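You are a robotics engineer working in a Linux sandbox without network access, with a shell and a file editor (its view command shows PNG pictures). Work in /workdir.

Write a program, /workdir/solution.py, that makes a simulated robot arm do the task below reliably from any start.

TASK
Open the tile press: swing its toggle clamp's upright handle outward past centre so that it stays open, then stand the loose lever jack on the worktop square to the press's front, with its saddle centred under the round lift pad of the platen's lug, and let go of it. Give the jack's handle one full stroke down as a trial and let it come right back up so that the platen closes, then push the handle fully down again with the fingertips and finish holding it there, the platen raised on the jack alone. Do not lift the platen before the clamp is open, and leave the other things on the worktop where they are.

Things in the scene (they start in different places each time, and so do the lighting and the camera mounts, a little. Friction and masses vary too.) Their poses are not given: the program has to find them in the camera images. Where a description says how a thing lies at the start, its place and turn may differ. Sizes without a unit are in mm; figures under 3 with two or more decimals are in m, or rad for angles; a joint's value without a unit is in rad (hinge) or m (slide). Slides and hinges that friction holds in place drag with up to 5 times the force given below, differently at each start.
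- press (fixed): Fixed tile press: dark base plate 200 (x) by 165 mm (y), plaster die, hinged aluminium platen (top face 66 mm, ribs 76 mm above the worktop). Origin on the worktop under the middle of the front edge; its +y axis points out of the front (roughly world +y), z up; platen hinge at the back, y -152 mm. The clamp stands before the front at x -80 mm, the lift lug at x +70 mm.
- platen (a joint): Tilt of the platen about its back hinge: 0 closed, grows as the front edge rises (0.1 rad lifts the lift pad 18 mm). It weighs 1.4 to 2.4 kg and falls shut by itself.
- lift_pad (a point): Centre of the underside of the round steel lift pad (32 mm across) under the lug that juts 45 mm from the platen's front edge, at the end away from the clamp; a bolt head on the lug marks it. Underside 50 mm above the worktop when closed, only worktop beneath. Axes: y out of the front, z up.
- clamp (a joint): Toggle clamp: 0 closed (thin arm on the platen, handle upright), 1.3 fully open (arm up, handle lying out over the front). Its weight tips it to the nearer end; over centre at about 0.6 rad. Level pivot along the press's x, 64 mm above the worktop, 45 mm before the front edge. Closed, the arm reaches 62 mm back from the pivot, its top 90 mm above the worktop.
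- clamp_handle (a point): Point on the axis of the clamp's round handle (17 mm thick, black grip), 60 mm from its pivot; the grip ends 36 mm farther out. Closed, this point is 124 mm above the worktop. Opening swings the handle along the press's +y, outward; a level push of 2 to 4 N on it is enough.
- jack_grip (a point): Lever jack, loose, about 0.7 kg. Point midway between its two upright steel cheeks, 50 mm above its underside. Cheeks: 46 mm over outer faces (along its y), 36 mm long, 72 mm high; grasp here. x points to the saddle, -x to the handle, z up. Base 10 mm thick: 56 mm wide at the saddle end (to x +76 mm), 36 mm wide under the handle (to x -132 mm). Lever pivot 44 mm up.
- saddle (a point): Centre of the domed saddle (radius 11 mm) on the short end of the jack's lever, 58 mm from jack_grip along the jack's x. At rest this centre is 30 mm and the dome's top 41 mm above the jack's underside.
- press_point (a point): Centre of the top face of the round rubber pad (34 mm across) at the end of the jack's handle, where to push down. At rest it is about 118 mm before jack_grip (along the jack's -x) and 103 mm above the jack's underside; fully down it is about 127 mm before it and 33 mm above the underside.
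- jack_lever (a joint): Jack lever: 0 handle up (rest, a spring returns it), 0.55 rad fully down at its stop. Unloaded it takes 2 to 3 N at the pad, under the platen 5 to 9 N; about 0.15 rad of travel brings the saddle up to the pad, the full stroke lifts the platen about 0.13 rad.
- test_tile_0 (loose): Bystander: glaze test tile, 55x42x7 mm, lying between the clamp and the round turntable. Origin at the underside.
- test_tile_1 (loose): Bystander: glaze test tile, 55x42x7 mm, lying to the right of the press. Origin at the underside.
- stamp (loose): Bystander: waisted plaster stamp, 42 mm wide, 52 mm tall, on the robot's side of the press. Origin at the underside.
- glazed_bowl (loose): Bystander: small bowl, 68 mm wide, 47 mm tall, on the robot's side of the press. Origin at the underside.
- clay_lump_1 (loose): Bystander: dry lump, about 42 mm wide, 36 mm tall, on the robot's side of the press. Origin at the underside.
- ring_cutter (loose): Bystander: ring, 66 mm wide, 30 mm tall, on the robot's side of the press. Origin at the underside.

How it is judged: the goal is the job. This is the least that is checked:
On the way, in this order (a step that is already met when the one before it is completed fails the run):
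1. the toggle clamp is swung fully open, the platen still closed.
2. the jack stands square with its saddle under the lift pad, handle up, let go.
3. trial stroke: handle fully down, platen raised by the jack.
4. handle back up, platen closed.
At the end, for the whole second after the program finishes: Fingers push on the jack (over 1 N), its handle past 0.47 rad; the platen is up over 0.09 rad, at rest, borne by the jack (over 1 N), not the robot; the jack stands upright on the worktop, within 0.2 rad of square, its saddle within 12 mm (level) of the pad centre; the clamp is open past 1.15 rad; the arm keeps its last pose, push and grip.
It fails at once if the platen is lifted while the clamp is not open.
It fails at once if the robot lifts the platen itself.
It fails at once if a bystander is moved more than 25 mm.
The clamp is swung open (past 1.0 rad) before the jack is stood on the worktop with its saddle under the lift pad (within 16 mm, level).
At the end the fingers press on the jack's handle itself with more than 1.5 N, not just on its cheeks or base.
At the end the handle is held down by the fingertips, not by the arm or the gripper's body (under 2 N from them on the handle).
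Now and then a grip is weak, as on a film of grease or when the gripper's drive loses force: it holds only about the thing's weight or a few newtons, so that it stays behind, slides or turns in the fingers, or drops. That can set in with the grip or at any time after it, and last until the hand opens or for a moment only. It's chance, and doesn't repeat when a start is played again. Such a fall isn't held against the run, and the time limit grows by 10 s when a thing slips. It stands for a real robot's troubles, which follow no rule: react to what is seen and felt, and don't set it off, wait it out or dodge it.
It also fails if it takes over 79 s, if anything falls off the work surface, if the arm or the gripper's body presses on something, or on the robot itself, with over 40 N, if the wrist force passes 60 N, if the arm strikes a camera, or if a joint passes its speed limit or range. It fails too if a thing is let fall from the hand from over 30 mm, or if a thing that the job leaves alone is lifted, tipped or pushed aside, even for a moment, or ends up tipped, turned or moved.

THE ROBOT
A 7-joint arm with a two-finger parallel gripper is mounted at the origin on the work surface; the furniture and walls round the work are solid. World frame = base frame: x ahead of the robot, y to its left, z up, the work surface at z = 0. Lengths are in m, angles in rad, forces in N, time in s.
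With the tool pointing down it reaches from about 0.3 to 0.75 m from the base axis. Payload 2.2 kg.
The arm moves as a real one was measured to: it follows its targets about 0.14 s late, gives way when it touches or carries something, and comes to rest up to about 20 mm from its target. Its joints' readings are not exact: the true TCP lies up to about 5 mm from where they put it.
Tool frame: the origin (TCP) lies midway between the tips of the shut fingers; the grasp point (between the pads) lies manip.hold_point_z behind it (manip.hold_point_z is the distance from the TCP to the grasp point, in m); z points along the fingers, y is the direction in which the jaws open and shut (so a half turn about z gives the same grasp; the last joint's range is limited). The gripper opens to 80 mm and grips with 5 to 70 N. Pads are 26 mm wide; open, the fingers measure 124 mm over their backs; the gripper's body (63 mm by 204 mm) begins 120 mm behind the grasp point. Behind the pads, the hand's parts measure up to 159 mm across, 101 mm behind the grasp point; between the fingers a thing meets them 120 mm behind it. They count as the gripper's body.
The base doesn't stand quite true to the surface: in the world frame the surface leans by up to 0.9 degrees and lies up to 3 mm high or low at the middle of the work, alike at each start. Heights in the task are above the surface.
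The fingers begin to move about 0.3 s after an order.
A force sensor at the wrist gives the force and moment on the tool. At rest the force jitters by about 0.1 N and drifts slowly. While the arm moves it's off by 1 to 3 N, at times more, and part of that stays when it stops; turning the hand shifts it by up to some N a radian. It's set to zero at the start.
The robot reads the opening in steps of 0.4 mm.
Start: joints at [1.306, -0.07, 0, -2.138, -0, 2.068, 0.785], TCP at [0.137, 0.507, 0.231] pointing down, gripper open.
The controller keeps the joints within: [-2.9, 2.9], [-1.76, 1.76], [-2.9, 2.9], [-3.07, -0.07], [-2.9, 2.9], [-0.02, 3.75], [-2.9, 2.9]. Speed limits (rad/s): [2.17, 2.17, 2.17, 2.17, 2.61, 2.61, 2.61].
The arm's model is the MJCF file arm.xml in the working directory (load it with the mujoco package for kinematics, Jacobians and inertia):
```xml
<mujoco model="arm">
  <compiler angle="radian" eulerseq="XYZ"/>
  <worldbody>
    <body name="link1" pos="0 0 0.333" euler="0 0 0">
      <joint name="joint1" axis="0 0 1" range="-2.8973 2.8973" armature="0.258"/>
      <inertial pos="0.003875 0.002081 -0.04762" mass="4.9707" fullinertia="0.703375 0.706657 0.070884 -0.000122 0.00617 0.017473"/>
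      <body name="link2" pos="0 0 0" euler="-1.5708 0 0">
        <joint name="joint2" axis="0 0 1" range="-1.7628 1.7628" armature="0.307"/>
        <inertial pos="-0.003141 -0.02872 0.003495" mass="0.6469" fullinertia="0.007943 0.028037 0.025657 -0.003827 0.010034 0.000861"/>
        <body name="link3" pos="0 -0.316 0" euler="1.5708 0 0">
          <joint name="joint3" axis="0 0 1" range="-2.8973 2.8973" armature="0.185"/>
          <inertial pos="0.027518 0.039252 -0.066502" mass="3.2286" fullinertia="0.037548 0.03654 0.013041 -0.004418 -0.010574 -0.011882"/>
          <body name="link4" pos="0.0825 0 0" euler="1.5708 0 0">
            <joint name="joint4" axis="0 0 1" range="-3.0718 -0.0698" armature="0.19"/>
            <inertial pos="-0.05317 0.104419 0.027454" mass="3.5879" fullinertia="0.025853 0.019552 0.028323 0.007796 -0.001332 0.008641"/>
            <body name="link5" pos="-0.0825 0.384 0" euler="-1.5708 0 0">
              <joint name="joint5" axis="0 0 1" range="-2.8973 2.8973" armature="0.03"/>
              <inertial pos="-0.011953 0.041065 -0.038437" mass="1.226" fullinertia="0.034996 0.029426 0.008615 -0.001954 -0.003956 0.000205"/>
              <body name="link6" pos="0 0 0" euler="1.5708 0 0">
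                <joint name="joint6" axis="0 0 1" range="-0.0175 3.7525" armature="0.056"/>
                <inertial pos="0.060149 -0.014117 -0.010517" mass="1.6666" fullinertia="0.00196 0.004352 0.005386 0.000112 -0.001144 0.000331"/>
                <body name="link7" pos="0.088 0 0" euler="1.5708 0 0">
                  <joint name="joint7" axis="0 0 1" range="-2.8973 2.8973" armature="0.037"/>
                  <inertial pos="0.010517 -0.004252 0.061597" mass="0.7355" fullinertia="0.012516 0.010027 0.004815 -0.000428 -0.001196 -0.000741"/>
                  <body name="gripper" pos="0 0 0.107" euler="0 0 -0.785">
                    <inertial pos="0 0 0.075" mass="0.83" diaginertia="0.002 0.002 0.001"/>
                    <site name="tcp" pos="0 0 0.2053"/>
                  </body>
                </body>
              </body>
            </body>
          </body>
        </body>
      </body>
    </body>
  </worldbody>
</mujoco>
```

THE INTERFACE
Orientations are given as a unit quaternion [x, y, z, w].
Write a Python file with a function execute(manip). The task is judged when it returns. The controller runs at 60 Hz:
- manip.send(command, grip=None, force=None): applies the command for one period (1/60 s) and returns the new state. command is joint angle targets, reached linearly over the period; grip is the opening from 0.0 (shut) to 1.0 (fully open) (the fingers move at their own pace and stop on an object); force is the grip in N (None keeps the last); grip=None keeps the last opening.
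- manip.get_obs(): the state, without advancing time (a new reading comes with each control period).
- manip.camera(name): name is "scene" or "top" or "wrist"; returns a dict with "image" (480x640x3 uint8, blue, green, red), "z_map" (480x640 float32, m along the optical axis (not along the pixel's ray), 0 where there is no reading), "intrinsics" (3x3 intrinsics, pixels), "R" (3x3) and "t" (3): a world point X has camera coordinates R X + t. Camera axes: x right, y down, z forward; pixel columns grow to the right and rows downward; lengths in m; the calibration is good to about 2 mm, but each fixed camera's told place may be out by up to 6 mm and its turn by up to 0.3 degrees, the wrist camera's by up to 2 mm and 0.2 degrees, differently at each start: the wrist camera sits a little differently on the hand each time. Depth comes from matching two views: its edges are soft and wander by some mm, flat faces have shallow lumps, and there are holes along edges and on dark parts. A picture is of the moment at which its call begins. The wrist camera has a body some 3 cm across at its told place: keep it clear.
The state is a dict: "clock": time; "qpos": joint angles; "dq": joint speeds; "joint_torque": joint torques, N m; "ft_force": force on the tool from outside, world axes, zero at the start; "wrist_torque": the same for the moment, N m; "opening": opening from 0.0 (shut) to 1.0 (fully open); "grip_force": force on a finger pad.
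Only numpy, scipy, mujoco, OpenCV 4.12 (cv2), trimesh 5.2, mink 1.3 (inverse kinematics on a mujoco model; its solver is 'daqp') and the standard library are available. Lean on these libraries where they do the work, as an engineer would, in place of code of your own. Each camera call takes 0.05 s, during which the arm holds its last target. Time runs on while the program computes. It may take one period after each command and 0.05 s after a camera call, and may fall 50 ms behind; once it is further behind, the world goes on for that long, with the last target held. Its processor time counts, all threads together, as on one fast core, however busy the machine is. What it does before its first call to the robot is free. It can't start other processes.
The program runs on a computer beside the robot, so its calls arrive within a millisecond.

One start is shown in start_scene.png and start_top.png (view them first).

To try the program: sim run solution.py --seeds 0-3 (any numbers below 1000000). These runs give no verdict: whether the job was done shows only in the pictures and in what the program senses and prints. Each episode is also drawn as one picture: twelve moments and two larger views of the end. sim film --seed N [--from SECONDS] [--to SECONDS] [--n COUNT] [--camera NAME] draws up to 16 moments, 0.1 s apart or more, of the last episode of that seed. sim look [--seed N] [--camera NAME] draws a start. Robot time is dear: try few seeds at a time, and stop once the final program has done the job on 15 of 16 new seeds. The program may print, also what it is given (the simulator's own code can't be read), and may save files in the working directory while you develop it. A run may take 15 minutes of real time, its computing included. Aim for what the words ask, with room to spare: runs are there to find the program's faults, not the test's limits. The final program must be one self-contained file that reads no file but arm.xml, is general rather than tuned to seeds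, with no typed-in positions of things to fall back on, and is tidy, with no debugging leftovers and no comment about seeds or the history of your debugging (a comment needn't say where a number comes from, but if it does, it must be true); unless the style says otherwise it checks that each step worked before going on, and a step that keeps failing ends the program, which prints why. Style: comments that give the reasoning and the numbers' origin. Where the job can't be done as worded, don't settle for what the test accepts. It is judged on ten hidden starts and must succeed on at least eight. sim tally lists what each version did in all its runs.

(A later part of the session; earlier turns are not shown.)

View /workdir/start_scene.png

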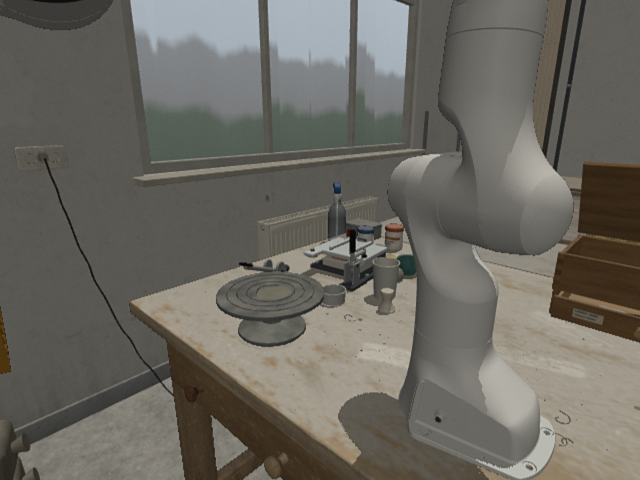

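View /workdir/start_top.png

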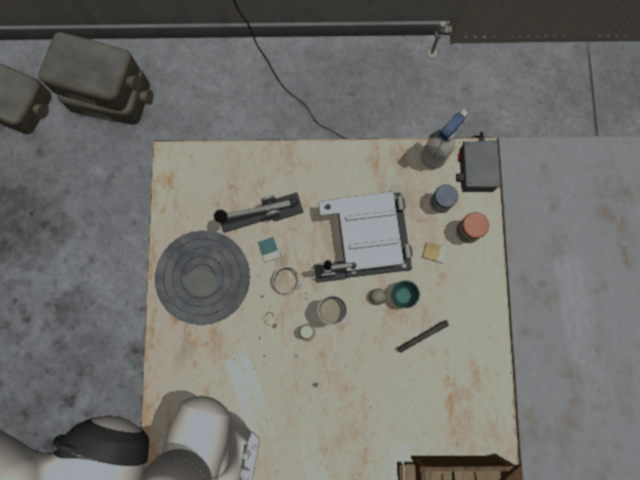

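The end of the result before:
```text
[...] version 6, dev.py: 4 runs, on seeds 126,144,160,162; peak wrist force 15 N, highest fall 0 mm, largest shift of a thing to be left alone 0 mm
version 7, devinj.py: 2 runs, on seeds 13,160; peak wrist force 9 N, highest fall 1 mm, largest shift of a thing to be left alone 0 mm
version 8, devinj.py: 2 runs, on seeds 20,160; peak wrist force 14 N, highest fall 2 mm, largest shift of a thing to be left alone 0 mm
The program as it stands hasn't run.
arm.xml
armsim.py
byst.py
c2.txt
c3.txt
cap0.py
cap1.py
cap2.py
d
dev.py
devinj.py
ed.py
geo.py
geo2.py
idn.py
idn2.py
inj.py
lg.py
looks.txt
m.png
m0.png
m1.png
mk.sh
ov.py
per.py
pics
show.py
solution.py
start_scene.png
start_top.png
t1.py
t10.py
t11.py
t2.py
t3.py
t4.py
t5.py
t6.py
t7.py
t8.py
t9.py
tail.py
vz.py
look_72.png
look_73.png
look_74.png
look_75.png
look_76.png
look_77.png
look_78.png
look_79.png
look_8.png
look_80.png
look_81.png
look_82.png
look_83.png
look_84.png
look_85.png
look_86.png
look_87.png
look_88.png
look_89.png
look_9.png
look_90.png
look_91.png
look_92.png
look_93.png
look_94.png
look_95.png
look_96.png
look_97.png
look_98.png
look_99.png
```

```bash
cd /workdir && sed -n 318,720p solution.py
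```

```text
    if len(p) < 30:
        raise Failure("the jack's handle can't be seen")
    return np.median(np.arctan2(46, 112) - np.arctan2(p[:, 2] - 0.006, -p[:, 0]))  # as in jack_shape


def platen_tilt(view, press):
    """The platen's tilt, up to an offset that the camera's height error causes."""
    p = to_local(view.points, press)
    p = p[(np.abs(p[:, 0] - 0.015) < 0.06) & (np.abs(p[:, 1] + 0.04) < 0.025) & (np.abs(p[:, 2] - 0.08) < 0.04)]
    if len(p) < 150:
        raise Failure("the top camera can't see the platen")
    return np.median((p[:, 2] - 0.066) / (p[:, 1] - HINGE_Y))


# --------------------------------------------------------------------------- planning

def outline(corners):
    """Points about 10 mm apart round a polygon that is given by its y > 0 half, in mm."""
    half = np.vstack([np.linspace(a, b, int(norm(np.subtract(b, a)) / 10) + 1, endpoint=False)
                      for a, b in zip(corners, corners[1:])] + [corners[-1]]) / 1000
    return np.vstack([half, half * (1, -1)])


BASE_OUTLINE = outline([(76, 0), (76, 28), (-4, 28), (-4, 18), (-132, 18), (-132, 0)])
# Up to the height of the turntable, the fingers on the cheeks reach 52 mm to each side.
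FINGER_OUTLINE = outline([(13, 23), (13, 52), (-13, 52), (-13, 23)])
TURN_LENGTH = np.array([1, 1, 0.10])  # a radian of yaw moves the jack's ends about 0.1 m


class Worktop:
    """Maps of the distance to things (the jack left out) and to the worktop's edge.

    anything: all that lies there; tall: what the carried jack would hit; high: what the
    fingers that carry it would hit.
    """

    def __init__(self, top, views, jack):
        from_top = height_map(top.points, MAP_CELL)
        p = to_local(cell_centres(from_top, MAP_CELL), jack[:3])[..., :2]
        from_jack = np.minimum(box(p, (-0.138, -0.018), (0, 0.018)), box(p, (-0.018, -0.028), (0.076, 0.028)))

        highest = latest = np.full(from_top.shape, -np.inf)
        for view in views:
            heights = height_map(view.points[view.points[:, 2] < CEILING], MAP_CELL)
            highest = np.maximum(highest, heights)
            latest = np.where(heights > -0.01, heights, latest)
        # The top camera fills in what the wrist didn't see; it may be 10 mm out, and it blurs.
        unseen = ~morph(highest > -0.01, cv2.MORPH_CLOSE, 5)
        filled = morph(from_top > 0.04, cv2.MORPH_CLOSE, 5) & unseen & (from_jack > 0.03)
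        tall, high = (without_specks(morph(((highest > level) | filled) & (from_jack > 0.008), cv2.MORPH_CLOSE, 3), 12)
                      for level in (0.015, 0.04))
        # A tile's rim is at half its height. Strips too narrow to be part of one are noise.
        flat = (latest > 0.004) & (from_jack > 0.006)
        flat = ndimage.binary_propagation(morph(flat, cv2.MORPH_OPEN, 7), mask=morph(flat, cv2.MORPH_OPEN, 3))
        self.anything, self.tall, self.high = map(self.distances, (flat | tall, tall, high))
        self.edge = self.distances(~morph(from_top > -0.02, cv2.MORPH_CLOSE, 25))

    @staticmethod
    def distances(mask):
        """Signed distance to the rim of the marked cells."""
        outside, inside = (cv2.distanceTransform(m.astype(np.uint8), cv2.DIST_L2, 5) for m in (~mask, mask))
        return np.where(mask, 0.5 - inside, outside - 0.5) * MAP_CELL

    @staticmethod
    def clearance(field, poses, points, order=0):
        """For each jack pose, the least of a distance field over points of the jack."""
        places = (poses[..., :1] + 1j * poses[..., 1:2]
                  + np.exp(1j * poses[..., 2:3]) * (points[:, 0] + 1j * points[:, 1]))
        cells = [(part - low) / MAP_CELL - 0.5 for part, low in zip((places.real, places.imag), AREA[0])]
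        return ndimage.map_coordinates(field, cells, order=order, mode="nearest").min(-1)

    def carry_gap(self, poses, base=BASE_OUTLINE):
        return np.minimum(self.clearance(self.tall, poses, base), self.clearance(self.high, poses, FINGER_OUTLINE))

    def cost(self, poses):
        """Cost per metre of carrying the jack through poses.

        Tall things must be missed and the arm must reach. Tiles and the edge are avoided
        where there is a choice, as they only matter if the jack slips.
        """
        def closeness(gap, margin):
            return np.maximum(1 - gap / margin, 0)
        weight_line = np.array([[0.0, 0.0], [-0.05, 0.0]])  # the centre of mass lies between these
        return (1 + 100 * closeness(self.carry_gap(poses), 0.025) ** 3
                + 6 * np.minimum(closeness(self.clearance(self.anything, poses, BASE_OUTLINE[::2]), 0.02), 1)
                + 10 * closeness(self.clearance(self.edge, poses, weight_line), 0.05) ** 2
                + 1000 * np.maximum(norm(poses[..., :2]) - 0.71, 0))

    def widest_opening(self, jack):
        """The widest opening (0 to 1) with room for the fingers beside the cheeks; None if none has."""
        def gap(field, inner, thickness):
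            outer = inner + thickness
            return self.clearance(field, jack[:3], outline([(13, inner), (13, outer), (-13, outer), (-13, inner)]))
        for width in (80, 72, 64, 56):
            # A finger is about 12 mm thick near its tip and 29 mm at the height of the turntable.
            if min(gap(self.tall, width / 2, 12), gap(self.high, width / 2, 29)) > 0.003:
                return width / 1000 / JAW_SPAN
        return None

    def way_out(self, jack):
        """A short shift that drags the jack over bare worktop to where the fingers have room."""
        options = []
        for length, angle in product((0.03, 0.045, 0.06), np.radians(np.arange(0, 360, 20))):
            poses = np.linspace(jack[:3], jack[:3] + length * np.array([np.cos(angle), np.sin(angle), 0]), 8)
            gaps = self.clearance(self.anything, poses, BASE_OUTLINE)
            if gaps.min() > min(0.008, gaps[0] - 0.002) and self.widest_opening(poses[-1]) == 1:
                options.append((length * self.cost(poses).mean(), tuple(poses[-1] - poses[0])))
        if not options:
            raise Failure("there is no room for the fingers beside the jack, nor a way to drag it out")
        return np.array(min(options)[1])

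    def route(self, start, goal, yaw_limits):
        """Waypoints of the cheapest way for the jack, found on a grid and then straightened."""
        margin, step = np.array([0.12, 0.12, 0.4]), np.array([0.015, 0.015, 0.14])
        low, high = np.minimum(start, goal) - margin, np.maximum(start, goal) + margin
        low[2], high[2] = max(low[2], yaw_limits[0]), min(high[2], yaw_limits[1])
        grid = np.stack(np.meshgrid(*map(np.arange, low, high, step), indexing="ij"), -1)
        index = np.arange(grid[..., 0].size).reshape(grid.shape[:3])
        poses = grid.reshape(-1, 3)
        cost = self.cost(poses)
        edges = []
        for move in product((-1, 0, 1), repeat=3):
            if move > (0, 0, 0):
                a, b = (index[tuple(slice(max(s * m, 0), n + min(s * m, 0)) for m, n in zip(move, index.shape))].ravel()
                        for s in (1, -1))
                edges.append(((cost[a] + cost[b]) * norm(move * step * TURN_LENGTH), a, b))
        weights, a, b = map(np.concatenate, zip(*edges))
        first, last = (norm((poses - pose) * TURN_LENGTH).argmin() for pose in (start, goal))
        onward = dijkstra(sparse.csr_matrix((weights, (a, b)), shape=(len(poses),) * 2), directed=False,
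                          indices=last, return_predecessors=True)[1]
        nodes = [first]
        while nodes[-1] != last:
            nodes.append(onward[nodes[-1]])
        path = np.vstack([start, poses[nodes], goal])

        # Join the grid path's poses by straight lines, at a price for each corner.
        a, b = np.triu_indices(len(path), 1)
        lines = np.linspace(path[a], path[b], 30)
        weights = self.cost(lines).mean(0) * norm((path[b] - path[a]) * TURN_LENGTH) + 0.03
        back = dijkstra(sparse.csr_matrix((weights, (a, b)), shape=(len(path),) * 2), indices=0,
                        return_predecessors=True)[1]
        nodes = [len(path) - 1]
        while nodes[-1] != 0:
            nodes.append(back[nodes[-1]])
        path = path[nodes[::-1]]

        gaps = self.carry_gap(np.linspace(path[:-1], path[1:], 30))
        if gaps.min() < min(0.003, gaps[0, 0] - 0.003):
            raise Failure("there is no free way for the jack to the press")
        return path


def stance(press, skew):
    """The jack's pose with its saddle under the pad, turned by skew from square.

    A skewed jack also gives way a little to the same side, and backs off as far as its
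    base's corner would otherwise close the 7 mm gap to the press's plate.
    """
    yaw = press[2] - np.pi / 2 + skew
    saddle = to_table(BOLT + (-0.025 * skew, 0.015 * abs(skew), 0), press)
    return np.r_[saddle[:2] - to_table(SADDLE, (0, 0, yaw))[:2], yaw]


def drawn_back(pose, back, swing):
    """A jack pose swung about its tail and drawn back along its length."""
    yaw = pose[2] + swing
    return np.r_[to_table(TAIL - (back, 0, 0), pose)[:2] - to_table(TAIL, (0, 0, yaw))[:2], yaw]


def choose_stance(worktop, press):
    """Return the skew for the jack and its way in under the lug, as (back, swing).

    The jack stands square and slides straight in, unless a tile lies in the way. The last
    stretch is too low to pass over a tile, so it has to be free as well.
    """
    outer = BASE_OUTLINE[BASE_OUTLINE[:, 0] < 0.01]  # the part that stays out before the lug
    options = []
    # Either way in starts with the saddle about 10 mm clear of the lug.
    for skew, way_in in product(np.arange(-16, 17) / 100, ((0.042, 0), (0.004, 0.2), (0.004, -0.2))):
        final = stance(press, skew)
        poses = np.linspace(drawn_back(final, *way_in), final, 12)
        gap = worktop.clearance(worktop.anything, poses, outer, order=1).min()
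        approach = np.linspace(drawn_back(final, APPROACH, way_in[1]), poses[0], 4)
        if gap > 0.003 and worktop.carry_gap(np.vstack([approach, poses]), outer).min() > 0.005:
            options.append((abs(skew) + 0.2 * abs(way_in[1]) + 20 * max(0.007 - gap, 0), skew, way_in))
    if not options:
        raise Failure("something lies where the jack has to stand, and it must be left where it is")
    return min(options)[1:]


# ------------------------------------------------------------------------ arm control

class Arm:
    """Moves the hand along smooth paths, making up for the soft, sticky joint servo."""

    # The arm acts as a joint spring plus a spring at the TCP, with dry friction. These are
    # round figures that fit logged joint torques and motion.
    JOINT_STIFFNESS = np.diag([40, 30, 50, 25, 35, 25, 10])
    JOINT_DAMPING = np.diag([4, 6, 5, 5, 3, 2, 1])
    TCP_STIFFNESS = np.diag([400, 400, 400, 15, 15, 15])
    TCP_DAMPING = np.diag([37, 37, 37, 2, 2, 2])
    FRICTION = np.array([0.8, 1.4, 0.5, 0.8, 0.3, 0.5, 0.4])
    # Feedback on the joint readings, and the periods by which they trail a command.
    GAIN, RATE_GAIN, INTEGRAL_GAIN, LAG = 2.0, 0.07, 9.0, 2

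    def __init__(self, manip):
        self.manip, self.state = manip, manip.get_obs()
        model = mujoco.MjModel.from_xml_path("arm.xml")
        self.planned, self.measured = (mink.Configuration(model, self.state["qpos"]) for _ in range(2))
        self.reach = mink.FrameTask("tcp", "site", position_cost=1.0, orientation_cost=0.5)
        self.elbow = mink.PostureTask(model, cost=[0, 0, 0.02, 0, 0, 0, 0])  # keeps the elbow up
        self.elbow.set_target(np.zeros(7))
        self.limits = [mink.ConfigurationLimit(model, min_distance_from_limits=0.04)]
        self.plane, self.new_plane = np.zeros(3), np.zeros(3)
        self.pose = self.where()
        self.history = deque([(self.planned.q, np.zeros(7))] * (self.LAG + 1), self.LAG + 1)
        self.integral = np.zeros(7)
        self.opening = 1.0
        self.forces, self.zero = deque(maxlen=5), np.zeros(3)
        self.step(self.pose)

    def where(self):
        """The hand's pose by the joint readings."""
        self.measured.update(self.state["qpos"])
        tcp = self.measured.get_transform_frame_to_world("tcp", "site")
        ahead = self.tilt().T @ tcp.rotation().as_matrix()[:, 0]
        yaw = 0.8 + wrap(np.arctan2(ahead[1], ahead[0]) - 0.8)  # the wrist's range centres on 0.8
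        return np.r_[levelled(tcp.translation(), self.plane), yaw, -np.arcsin(ahead[2])]

    def tilt(self):
        return turn("xy", [self.plane[1], -self.plane[0]])

    def force(self):
        """The force on the tool since the last tare, averaged over a few periods."""
        return np.mean(self.forces, 0) - self.zero

    def tare(self):
        self.zero = np.mean(self.forces, 0)

    def step(self, pose):
        """Command one period towards a hand pose."""
        self.pose = np.array(pose)
        self.plane = self.plane + 0.15 * (self.new_plane - self.plane)
        axes = self.tilt() @ turn("ZYX", [pose[3], pose[4], np.pi])
        self.reach.set_target(mink.SE3.from_rotation_and_translation(
            mink.SO3.from_matrix(axes), unlevelled(self.pose[:3], self.plane)))
        before = self.planned.q
        for _ in range(2):
            self.planned.integrate_inplace(mink.solve_ik(
                self.planned, [self.reach, self.elbow], DT, "daqp", 1e-4, limits=self.limits), DT)
        q = self.planned.q
        speed = (q - before) / DT
        acceleration = np.clip((speed - self.history[-1][1]) / DT, -6, 6)
        self.history.append((q, speed))
        error, rate_error = self.history[0][0] - self.state["qpos"], self.history[0][1] - self.state["dq"]

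        J = self.planned.get_frame_jacobian("tcp", "site")
        stiffness = self.JOINT_STIFFNESS + J.T @ self.TCP_STIFFNESS @ J
        torque = (self.planned.get_inertia_matrix() @ acceleration
                  + (self.JOINT_DAMPING + J.T @ self.TCP_DAMPING @ J) @ speed
                  + 0.8 * self.FRICTION * np.tanh(speed / 0.01))
        self.integral = np.clip(self.integral + self.INTEGRAL_GAIN * DT * error, -0.12, 0.12)
        command = (q + np.linalg.solve(stiffness, torque)
                   + self.GAIN * error + self.RATE_GAIN * rate_error + self.integral)
        self.state = self.manip.send(command, self.opening, GRIP_FORCE)
        self.forces.append(self.state["ft_force"])

    def hold(self, seconds):
        for _ in range(round(seconds / DT)):
            self.step(self.pose)

    def settle(self, tolerance=0.001, timeout=0.6):
        for _ in range(round(timeout / DT)):
            self.step(self.pose)
            if norm(self.where()[:3] - self.pose[:3]) < tolerance and np.abs(self.state["dq"]).max() < 0.02:
                return

    def halt(self):
        """Take the hand's present place as its target, keeping up the push it has now."""
        error = self.history[0][0] - self.state["qpos"]
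        self.integral += (1 + self.GAIN) * error
        self.planned.update(self.state["qpos"])
        self.history.extend([(self.planned.q, np.zeros(7))] * (self.LAG + 1))
        self.pose = np.r_[self.where()[:3], self.pose[3:]]

    def move(self, waypoints, speed, turn_speed=1.4, stop=None, ease=0.45):
        """Go through waypoints with rounded corners; False if stop() ended the move early.

        speed (m/s) and turn_speed (rad/s) may be given for each leg.
        """
        path = np.vstack([self.pose, waypoints])
        legs = np.diff(path, axis=0)
        times = np.r_[0, np.cumsum(np.maximum(norm(legs[:, :3]) / speed, norm(legs[:, 3:]) / turn_speed) + 1e-6)]
        window = np.hanning(round(ease / DT) + 2)[1:-1]
        clock = np.arange(-ease + DT, times[-1] + ease + DT, DT)
        for pose in np.stack([np.convolve(np.interp(clock, times, column), window / window.sum(), "valid")
                              for column in path.T], -1):
            self.step(pose)
            if stop is not None and stop():
                self.halt()
                return False
        return True

    def pushes(self, limit):
        """A stop condition: the force has changed by over limit from what it is now."""
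        start = self.force()
        return lambda: norm(self.force() - start) > limit

    def rise(self, height):
        self.move(np.r_[self.pose[:2], max(height, self.pose[2]), self.pose[3:]], 0.2)

    def fingers(self, opening):
        """Order an opening and wait until the fingers have stopped."""
        self.opening = opening
        self.hold(0.45)  # they start 0.3 s after the order
        for _ in range(15):
            before = self.state["opening"]
            self.hold(0.1)
            if abs(self.state["opening"] - before) < 0.01:
                return

    def look(self):
        """A wrist view from where the hand is; later heights refer to the worktop seen in it."""
        self.settle(tolerance=0.003)
        view = View(self.manip, "wrist")
        self.new_plane = view.plane
        return view

    def look_at(self, point, yaw, height):
        # The fingers hide the picture's lower half; the middle of the upper half shows the
        # worktop some 35 mm to the camera's side of the TCP.
        place = point[:2] - 0.035 * np.array([np.cos(yaw), np.sin(yaw)])
        place *= min(1, (0.80 - 0.4 * height) / norm(place))  # the reach shrinks with height
        self.move(np.r_[place, height, yaw, 0], 0.4, ease=0.6)
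        return self.look()


# ---------------------------------------------------------------------------- the job

class Job:
    def __init__(self, manip):
        press_finder = Finder("press", press_shape, 0.21, np.radians(np.arange(-30, 31, 3)))
        jack_finder = Finder("jack", jack_shape, 0.16, np.radians(np.arange(0, 360, 6)))
        self.manip = manip
        self.top = View(manip, "top")
        self.press = self.press_from_top = press_finder.find(search_map(self.top))
        self.platen_shut = platen_tilt(self.top, self.press)
        self.jack = jack_finder.find(slender_things(self.top, self.press))
        self.arm = Arm(manip)
        # The wrist turns less than a full circle, so the jack is gripped with the camera over
        # its saddle (flip 0) or over its handle (flip pi), whichever leaves room for the turn.
        # The 0.4 rad keeps the grasp away from the near end of the last joint's range.
        self.flip = 0.0 if wrap(self.jack[2] - self.square_yaw() - 0.4) > 0 else np.pi
        self.height = OVER_CLAMP
        self.worktop = self.skew = self.way_in = self.held = None

    def run(self):
        views = self.survey()
        if self.jack_blocks_clamp():
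            self.say("the jack is in the clamp's way: it is moved first")
            self.plan_place(views)
            self.park_jack()
            self.open_clamp()
            self.find_jack()
        else:
            self.plan_place(views + [self.open_clamp()])
        self.place_jack()
        self.stroke_down("trial stroke")
        self.stroke_up()
        self.stroke_down("final stroke")

    def say(self, text):
        print(f"{self.arm.state['clock']:5.1f} s  {text}")

    def square_yaw(self):
        return self.press[2] - np.pi / 2

    # The press and its clamp

    def survey(self):
        """Look over the ground between the jack and the press, then measure the press."""
        self.arm.opening = 0.0
        front = to_table((0.03, 0.15, 0), self.press)
        views = [self.arm.look_at((front[:2] + self.jack[:2]) / 2, 0.0, 0.33),
                 self.arm.look_at(self.press, self.press[2], 0.30)]
        self.press = fit(views[-1].points, press_shape, self.press)
        if self.press is None:
            raise Failure("the wrist camera doesn't find the press where the top camera saw it")
        return views

    def jack_blocks_clamp(self):
        """Whether the jack is within 20 mm of the space that the clamp's handle swings through."""
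        swing = [CLAMP_PIVOT + turn("x", -angle) @ (0, 0, radius)
                 for angle, radius in product(np.linspace(0.6, CLAMP_OPEN, 8), (0.05, 0.07, 0.088))]
        return jack_shape(to_local(to_table(swing, self.press_from_top), self.jack)).min() < 0.0085 + 0.020

    def open_clamp(self):
        """Sweep the shut fingers' back along the handle's arc; return a view of the open clamp.

        At 80 mm from the pivot they are beyond the clamp's arm (67 mm), which swings up too.
        """
        arm, press = self.arm, self.press
        standoff = 0.011  # the handle's radius and half a fingertip
```

```bash
cd /workdir && python - <<'E'
s=open('solution.py').read()
a='''        """Go through waypoints with rounded corners; False if stop() ended the move early.

        speed (m/s) and turn_speed (rad/s) may be given for each leg.
        """
'''
assert a in s
s=s.replace(a,'''        """Go through waypoints with rounded corners; False if stop() ended the move early."""
''')
open('solution.py','w').write(s)
E
python -m pyflakes solution.py 2>/dev/null; sim run solution.py --seeds 200-203
```

```text
seed 200: ran (39.08 s, 2.18 s of it while the program computed)
  peaks (forces smoothed over 0.04 s; joint_speed as a share of its limit): {'wrist_N': 12.74, 'joint_speed': 0.53}
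  printed:
     10.1 s  clamp at 1.30 rad
     24.3 s  jack let go: saddle 1.5 mm from the pad's centre, -0.006 rad from square
     29.4 s  trial stroke: handle at 0.56 rad under 12.3 N, platen at 0.12 rad
     32.6 s  let up: handle at -0.01 rad, platen at 0.00 rad
     37.7 s  final stroke: handle at 0.55 rad under 12.1 N, platen at 0.13 rad
seed 201: ran (43.78 s, 2.34 s of it while the program computed)
  peaks (forces smoothed over 0.04 s; joint_speed as a share of its limit): {'wrist_N': 11.62, 'joint_speed': 0.57}
  printed:
     10.2 s  clamp at 1.30 rad
     29.5 s  jack let go: saddle 2.3 mm from the pad's centre, +0.006 rad from square
     34.7 s  trial stroke: handle at 0.56 rad under 11.2 N, platen at 0.14 rad
     37.7 s  let up: handle at -0.01 rad, platen at 0.03 rad
     42.4 s  final stroke: handle at 0.56 rad under 11.4 N, platen at 0.14 rad
seed 202: ran (40.5 s, 2.28 s of it while the program computed)
  peaks (forces smoothed over 0.04 s; joint_speed as a share of its limit): {'wrist_N': 11.51, 'joint_speed': 0.64}
  printed:
     10.1 s  clamp at 1.30 rad
     25.9 s  jack let go: saddle 2.4 mm from the pad's centre, +0.002 rad from square
     30.9 s  trial stroke: handle at 0.55 rad under 11.0 N, platen at 0.12 rad
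     34.0 s  let up: handle at -0.01 rad, platen at 0.00 rad
     39.1 s  final stroke: handle at 0.55 rad under 10.6 N, platen at 0.13 rad
seed 203: ran (39.82 s, 2.13 s of it while the program computed)
  peaks (forces smoothed over 0.04 s; joint_speed as a share of its limit): {'wrist_N': 12.58, 'joint_speed': 0.53}
  printed:
     10.1 s  clamp at 1.30 rad
     25.5 s  jack let go: saddle 1.5 mm from the pad's centre, +0.001 rad from square
     30.4 s  trial stroke: handle at 0.53 rad under 12.2 N, platen at 0.11 rad
     33.5 s  let up: handle at -0.00 rad, platen at 0.01 rad
     38.5 s  final stroke: handle at 0.53 rad under 11.5 N, platen at 0.12 rad
seed 200 drawn, picture: /workdir/pics/film_58_200.png
seed 201 drawn, picture: /workdir/pics/film_58_201.png
seed 202 drawn, picture: /workdir/pics/film_58_202.png
seed 203 drawn, picture: /workdir/pics/film_58_203.png
4 run
```

View /workdir/pics/film_58_200.png

View /workdir/pics/film_58_201.png

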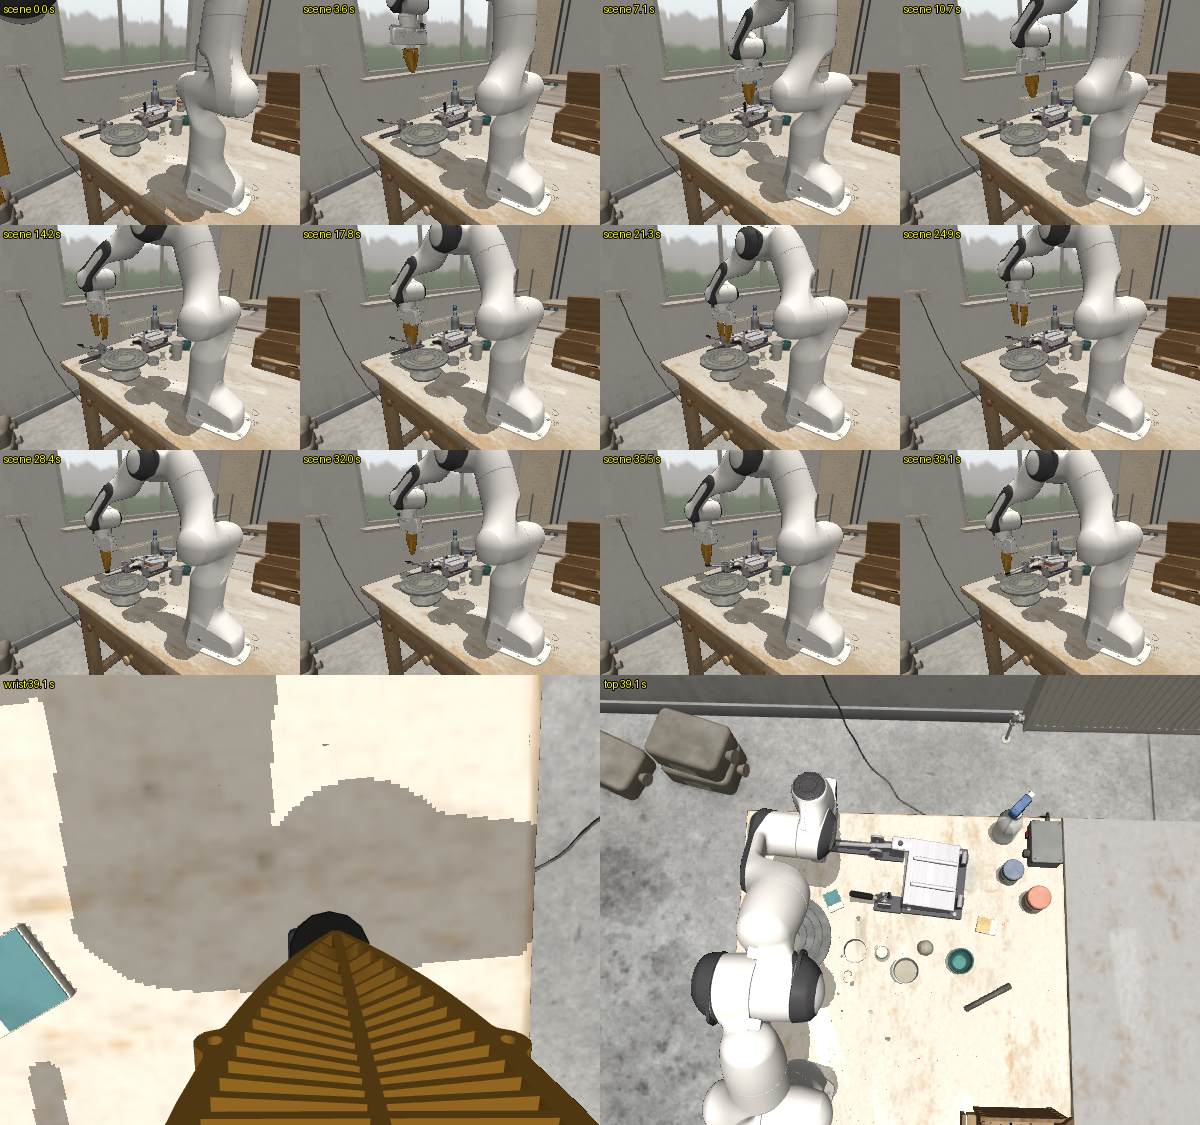

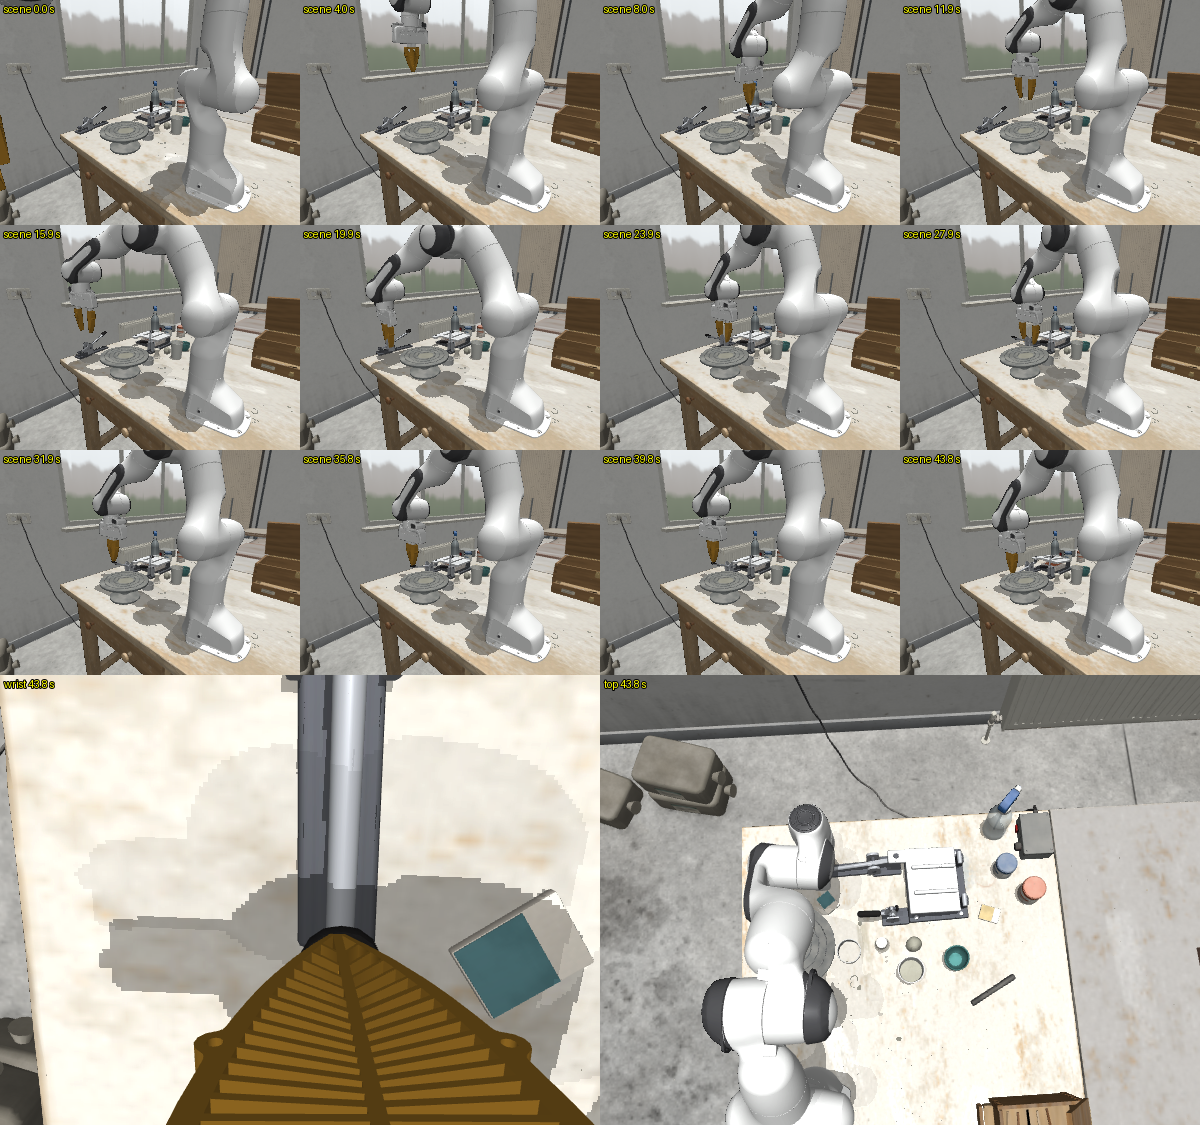

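```bash
cd /workdir && sim run solution.py --seeds 204-207
```

```bash
cd /workdir && sim tally | tail -3
```

```text
seed 204: ran (38.1 s, 1.25 s of it while the program computed)
  peaks (forces smoothed over 0.04 s; joint_speed as a share of its limit): {'wrist_N': 11.79, 'joint_speed': 0.55}
  printed:
      9.2 s  clamp at 1.30 rad
     23.3 s  jack let go: saddle 1.6 mm from the pad's centre, -0.006 rad from square
     28.4 s  trial stroke: handle at 0.56 rad under 11.0 N, platen at 0.13 rad
     31.6 s  let up: handle at -0.01 rad, platen at -0.01 rad
     36.8 s  final stroke: handle at 0.56 rad under 11.3 N, platen at 0.12 rad
seed 205: ran (38.38 s, 1.32 s of it while the program computed)
  peaks (forces smoothed over 0.04 s; joint_speed as a share of its limit): {'wrist_N': 12.48, 'joint_speed': 0.72}
  printed:
      9.4 s  clamp at 1.30 rad
     23.5 s  jack let go: saddle 2.4 mm from the pad's centre, -0.004 rad from square
     28.6 s  trial stroke: handle at 0.56 rad under 11.9 N, platen at 0.14 rad
     31.8 s  let up: handle at -0.01 rad, platen at 0.01 rad
     37.0 s  final stroke: handle at 0.56 rad under 12.2 N, platen at 0.15 rad
seed 206: ran (41.26 s, 1.66 s of it while the program computed)
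  peaks (forces smoothed over 0.04 s; joint_speed as a share of its limit): {'wrist_N': 11.78, 'joint_speed': 0.55}
  printed:
      9.7 s  clamp at 1.30 rad
     26.4 s  jack let go: saddle 1.3 mm from the pad's centre, -0.001 rad from square
     31.5 s  trial stroke: handle at 0.56 rad under 11.1 N, platen at 0.11 rad
     34.7 s  let up: handle at -0.01 rad, platen at 0.01 rad
     39.9 s  final stroke: handle at 0.56 rad under 11.4 N, platen at 0.14 rad
seed 207: ran (40.91 s, 1.72 s of it while the program computed)
  peaks (forces smoothed over 0.04 s; joint_speed as a share of its limit): {'wrist_N': 12.94, 'joint_speed': 0.57}
  printed:
      9.8 s  clamp at 1.30 rad
     13.2 s  something lies at the jack's place: it will stand -0.11 rad from square
     26.8 s  jack let go: saddle 4.4 mm from the pad's centre, -0.107 rad from square
     31.9 s  trial stroke: handle at 0.56 rad under 12.3 N, platen at 0.13 rad
     34.9 s  let up: handle at -0.01 rad, platen at 0.00 rad
     39.6 s  final stroke: handle at 0.55 rad under 12.8 N, platen at 0.13 rad
seed 204 drawn, picture: /workdir/pics/film_62_204.png
seed 205 drawn, picture: /workdir/pics/film_62_205.png
seed 206 drawn, picture: /workdir/pics/film_62_206.png
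seed 207 drawn, picture: /workdir/pics/film_62_207.png
4 run
```

```text
version 7, devinj.py: 2 runs, on seeds 13,160; peak wrist force 9 N, highest fall 1 mm, largest shift of a thing to be left alone 0 mm
version 8, devinj.py: 2 runs, on seeds 20,160; peak wrist force 14 N, highest fall 2 mm, largest shift of a thing to be left alone 0 mm
version 9, solution.py as it stands: 8 runs, on seeds 200-207; peak wrist force 13 N, highest fall 0 mm, largest shift of a thing to be left alone 0 mm
```

View /workdir/pics/film_62_207.png

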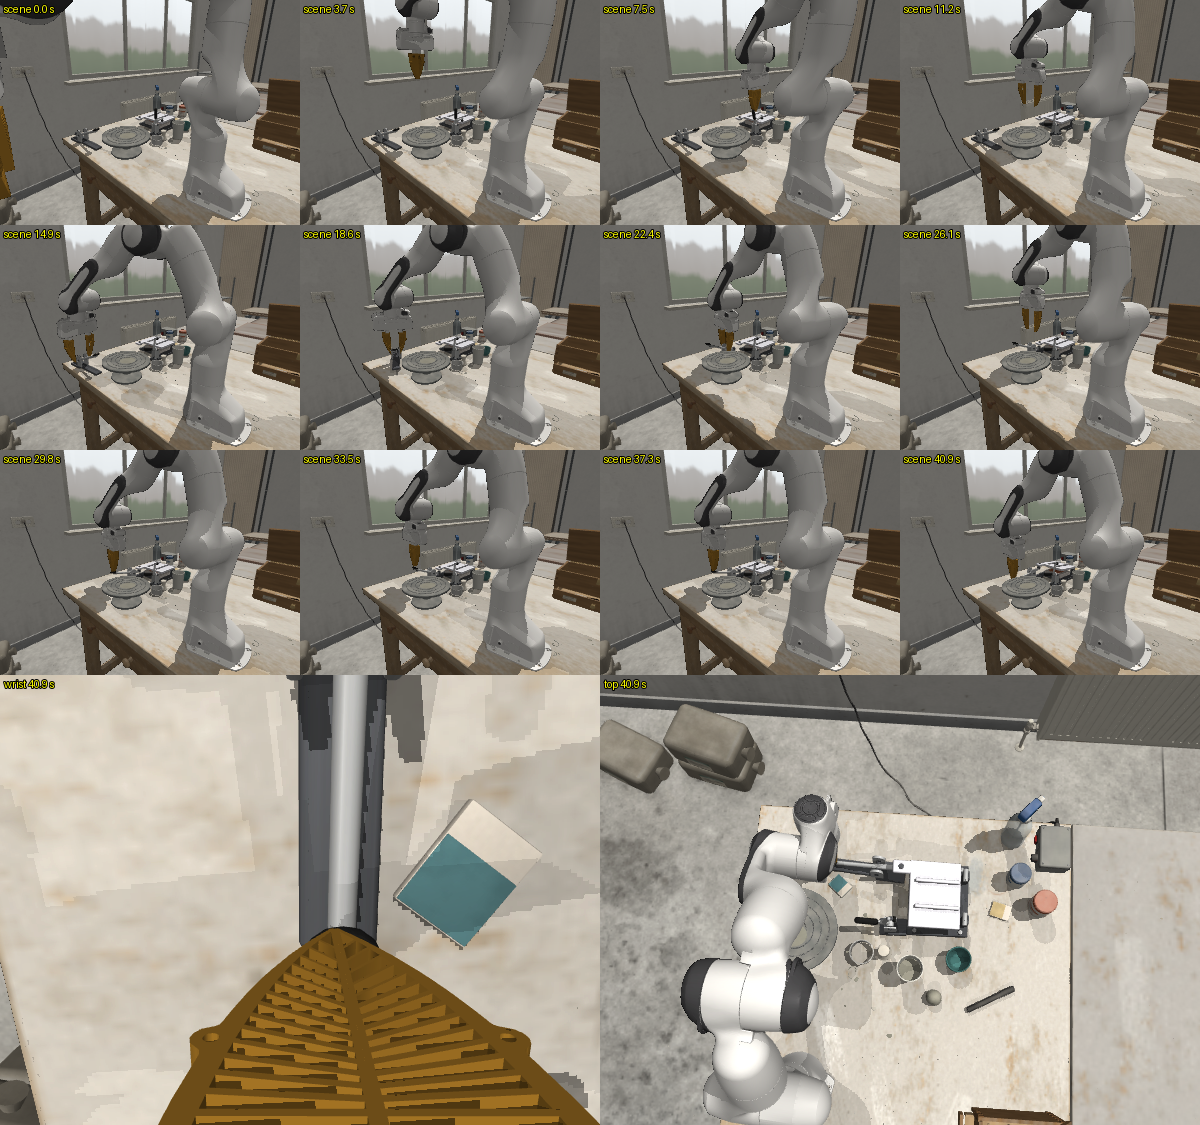

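```bash
cd /workdir && sim run solution.py --seeds 208-211
```

```text
seed 208: ran (41.19 s, 1.39 s of it while the program computed)
  peaks (forces smoothed over 0.04 s; joint_speed as a share of its limit): {'wrist_N': 13.06, 'joint_speed': 0.56}
  printed:
      9.2 s  clamp at 1.30 rad
     26.9 s  jack let go: saddle 1.6 mm from the pad's centre, -0.000 rad from square
     32.1 s  trial stroke: handle at 0.57 rad under 12.4 N, platen at 0.14 rad
     35.1 s  let up: handle at -0.01 rad, platen at 0.00 rad
     39.8 s  final stroke: handle at 0.56 rad under 13.0 N, platen at 0.12 rad
seed 209: ran (38.78 s, 1.28 s of it while the program computed)
  peaks (forces smoothed over 0.04 s; joint_speed as a share of its limit): {'wrist_N': 13.0, 'joint_speed': 0.55}
  printed:
      9.2 s  clamp at 1.30 rad
     23.5 s  jack let go: saddle 2.2 mm from the pad's centre, -0.005 rad from square
     28.8 s  trial stroke: handle at 0.58 rad under 12.3 N, platen at 0.14 rad
     32.1 s  let up: handle at -0.00 rad, platen at 0.01 rad
     37.4 s  final stroke: handle at 0.58 rad under 12.4 N, platen at 0.14 rad
seed 210: ran (42.18 s, 1.18 s of it while the program computed)
  peaks (forces smoothed over 0.04 s; joint_speed as a share of its limit): {'wrist_N': 11.33, 'joint_speed': 0.57}
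  printed:
      9.3 s  clamp at 1.30 rad
     28.1 s  jack let go: saddle 1.5 mm from the pad's centre, +0.003 rad from square
     33.2 s  trial stroke: handle at 0.55 rad under 11.0 N, platen at 0.13 rad
     36.2 s  let up: handle at -0.01 rad, platen at -0.02 rad
     40.8 s  final stroke: handle at 0.55 rad under 10.6 N, platen at 0.12 rad
seed 211: ran (42.59 s, 1.26 s of it while the program computed)
  peaks (forces smoothed over 0.04 s; joint_speed as a share of its limit): {'wrist_N': 14.17, 'joint_speed': 0.56}
  printed:
      9.2 s  clamp at 1.30 rad
     28.0 s  jack let go: saddle 3.0 mm from the pad's centre, +0.006 rad from square
     33.3 s  trial stroke: handle at 0.58 rad under 13.1 N, platen at 0.14 rad
     36.3 s  let up: handle at -0.00 rad, platen at -0.01 rad
     41.2 s  final stroke: handle at 0.58 rad under 13.5 N, platen at 0.12 rad
seed 208 drawn, picture: /workdir/pics/film_66_208.png
seed 209 drawn, picture: /workdir/pics/film_66_209.png
seed 210 drawn, picture: /workdir/pics/film_66_210.png
seed 211 drawn, picture: /workdir/pics/film_66_211.png
4 run
```

```bash
cd /workdir && sim run solution.py --seeds 212-215
```

```text
seed 212: ran (38.94 s, 1.48 s of it while the program computed)
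  peaks (forces smoothed over 0.04 s; joint_speed as a share of its limit): {'wrist_N': 13.89, 'joint_speed': 0.51}
  printed:
      9.6 s  clamp at 1.30 rad
     23.8 s  jack let go: saddle 1.2 mm from the pad's centre, +0.004 rad from square
     29.0 s  trial stroke: handle at 0.58 rad under 12.5 N, platen at 0.13 rad
     32.2 s  let up: handle at -0.01 rad, platen at -0.00 rad
     37.6 s  final stroke: handle at 0.58 rad under 13.0 N, platen at 0.12 rad
seed 213: ran (42.73 s, 2.99 s of it while the program computed)
  peaks (forces smoothed over 0.04 s; joint_speed as a share of its limit): {'wrist_N': 12.12, 'joint_speed': 0.57}
  printed:
     10.7 s  clamp at 1.30 rad
     14.7 s  something lies at the jack's place: it will stand -0.02 rad from square
     28.4 s  jack let go: saddle 2.4 mm from the pad's centre, -0.012 rad from square
     33.6 s  trial stroke: handle at 0.57 rad under 11.7 N, platen at 0.13 rad
     36.6 s  let up: handle at -0.01 rad, platen at 0.01 rad
     41.4 s  final stroke: handle at 0.56 rad under 11.6 N, platen at 0.11 rad
seed 214: ran (43.93 s, 2.04 s of it while the program computed)
  peaks (forces smoothed over 0.04 s; joint_speed as a share of its limit): {'wrist_N': 13.48, 'joint_speed': 0.6}
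  printed:
     10.1 s  clamp at 1.30 rad
     29.7 s  jack let go: saddle 2.2 mm from the pad's centre, +0.007 rad from square
     34.9 s  trial stroke: handle at 0.56 rad under 12.7 N, platen at 0.13 rad
     37.9 s  let up: handle at -0.01 rad, platen at -0.00 rad
     42.6 s  final stroke: handle at 0.55 rad under 12.5 N, platen at 0.13 rad
seed 215: ran (43.11 s, 1.62 s of it while the program computed)
  peaks (forces smoothed over 0.04 s; joint_speed as a share of its limit): {'wrist_N': 12.67, 'joint_speed': 0.58}
  printed:
      9.5 s  clamp at 1.30 rad
     28.8 s  jack let go: saddle 1.9 mm from the pad's centre, +0.002 rad from square
     34.0 s  trial stroke: handle at 0.57 rad under 12.2 N, platen at 0.15 rad
     37.0 s  let up: handle at -0.01 rad, platen at 0.00 rad
     41.8 s  final stroke: handle at 0.56 rad under 12.0 N, platen at 0.14 rad
seed 212 drawn, picture: /workdir/pics/film_70_212.png
seed 213 drawn, picture: /workdir/pics/film_70_213.png
seed 214 drawn, picture: /workdir/pics/film_70_214.png
seed 215 drawn, picture: /workdir/pics/film_70_215.png
4 run
```

```bash
cd /workdir && python - <<'E'
import cv2,glob,numpy as np
t=[]
for s in range(200,216):
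    im=cv2.imread(sorted(glob.glob(f'pics/film_*_{s}.png'))[-1])
    top=cv2.resize(im[775:1005,760:1030],(282,240)); w=cv2.resize(im[675:1125,0:600],(213,160))
    w=np.vstack([w,np.zeros((80,213,3),np.uint8)])
    c=np.hstack([top,w]); cv2.putText(c,str(s),(300,215),0,1,(0,255,255),2); t.append(c)
cv2.imwrite('m.png',np.vstack([np.hstack(t[i:i+4]) for i in range(0,16,4)]))
E
sim tally | tail -2; grep -nE "seed|debug|pickle|open\(" solution.py; wc -l solution.py
```

View /workdir/m.png

```text
version 8, devinj.py: 2 runs, on seeds 20,160; peak wrist force 14 N, highest fall 2 mm, largest shift of a thing to be left alone 0 mm
version 9, solution.py as it stands: 16 runs, on seeds 200-215; peak wrist force 14 N, highest fall 0 mm, largest shift of a thing to be left alone 0 mm
1013 solution.py
```

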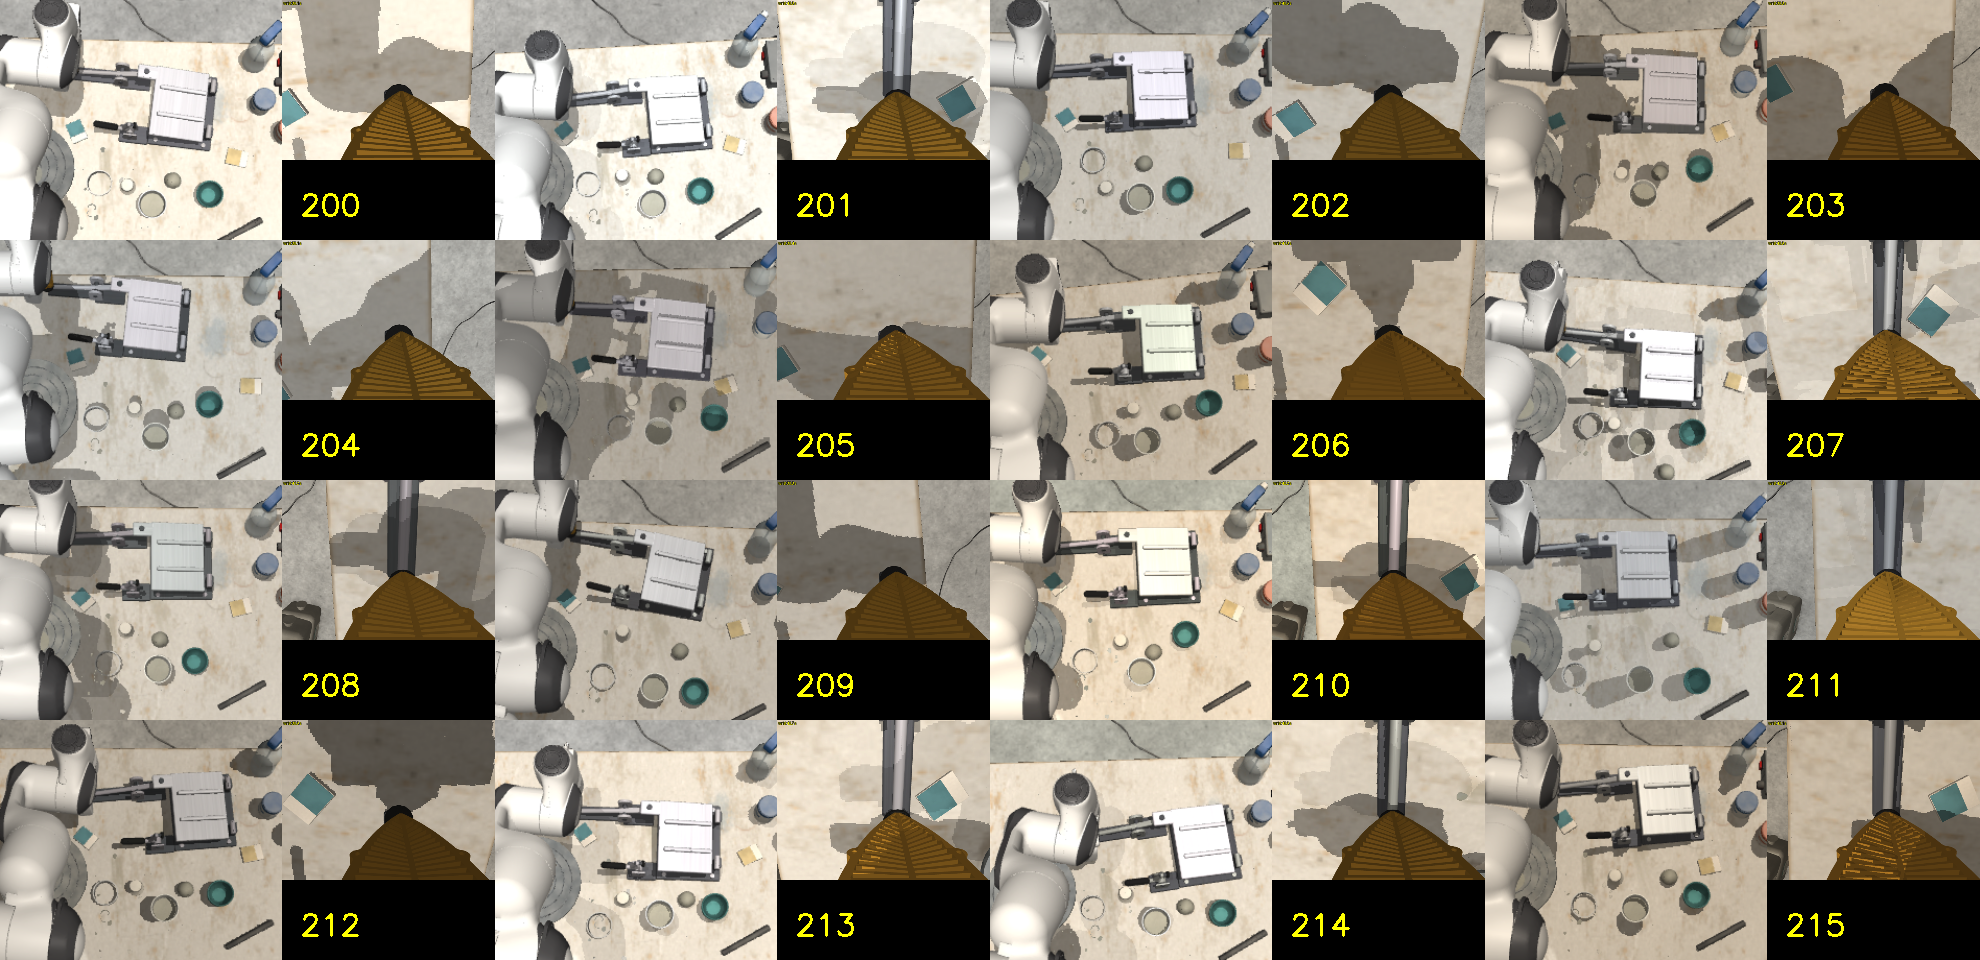

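```bash
cd /workdir && cat inj.py
```

```text

_send=Tap.send
def send(s,cmd,grip,force):
    f=sys._getframe(1);arm=f.f_locals['self'];names=[]
    while f and f.f_code.co_name!='execute': names.append(f.f_code.co_name);f=f.f_back
    st=s.__dict__.setdefault('st',dict(k=0,n=0,on=0))
    k=st['k'];ph=[('carry_to' in names,50),(names[1:3]==['move','move_jack'],5),('slide' in names,50),(False,0)][k]
    if grip>.5 and st['on']: st.update(k=k+1,n=0,on=0)
    elif ph[0] and not st['on']:
        st['n']+=1
        if st['n']>ph[1]: st['on']=1;print('   inject',k,s.m.get_obs()['clock'])
    if st['on']:
        st['on']+=1
        if k==0: force=5
        elif k==1: grip=.6 if st['on']<12 else grip
        else: grip=.62
    o=s.m.send(cmd,grip,force);s.log.append((o,arm.pose.copy(),arm.where(),names[1:]));return o
Tap.send=send
```

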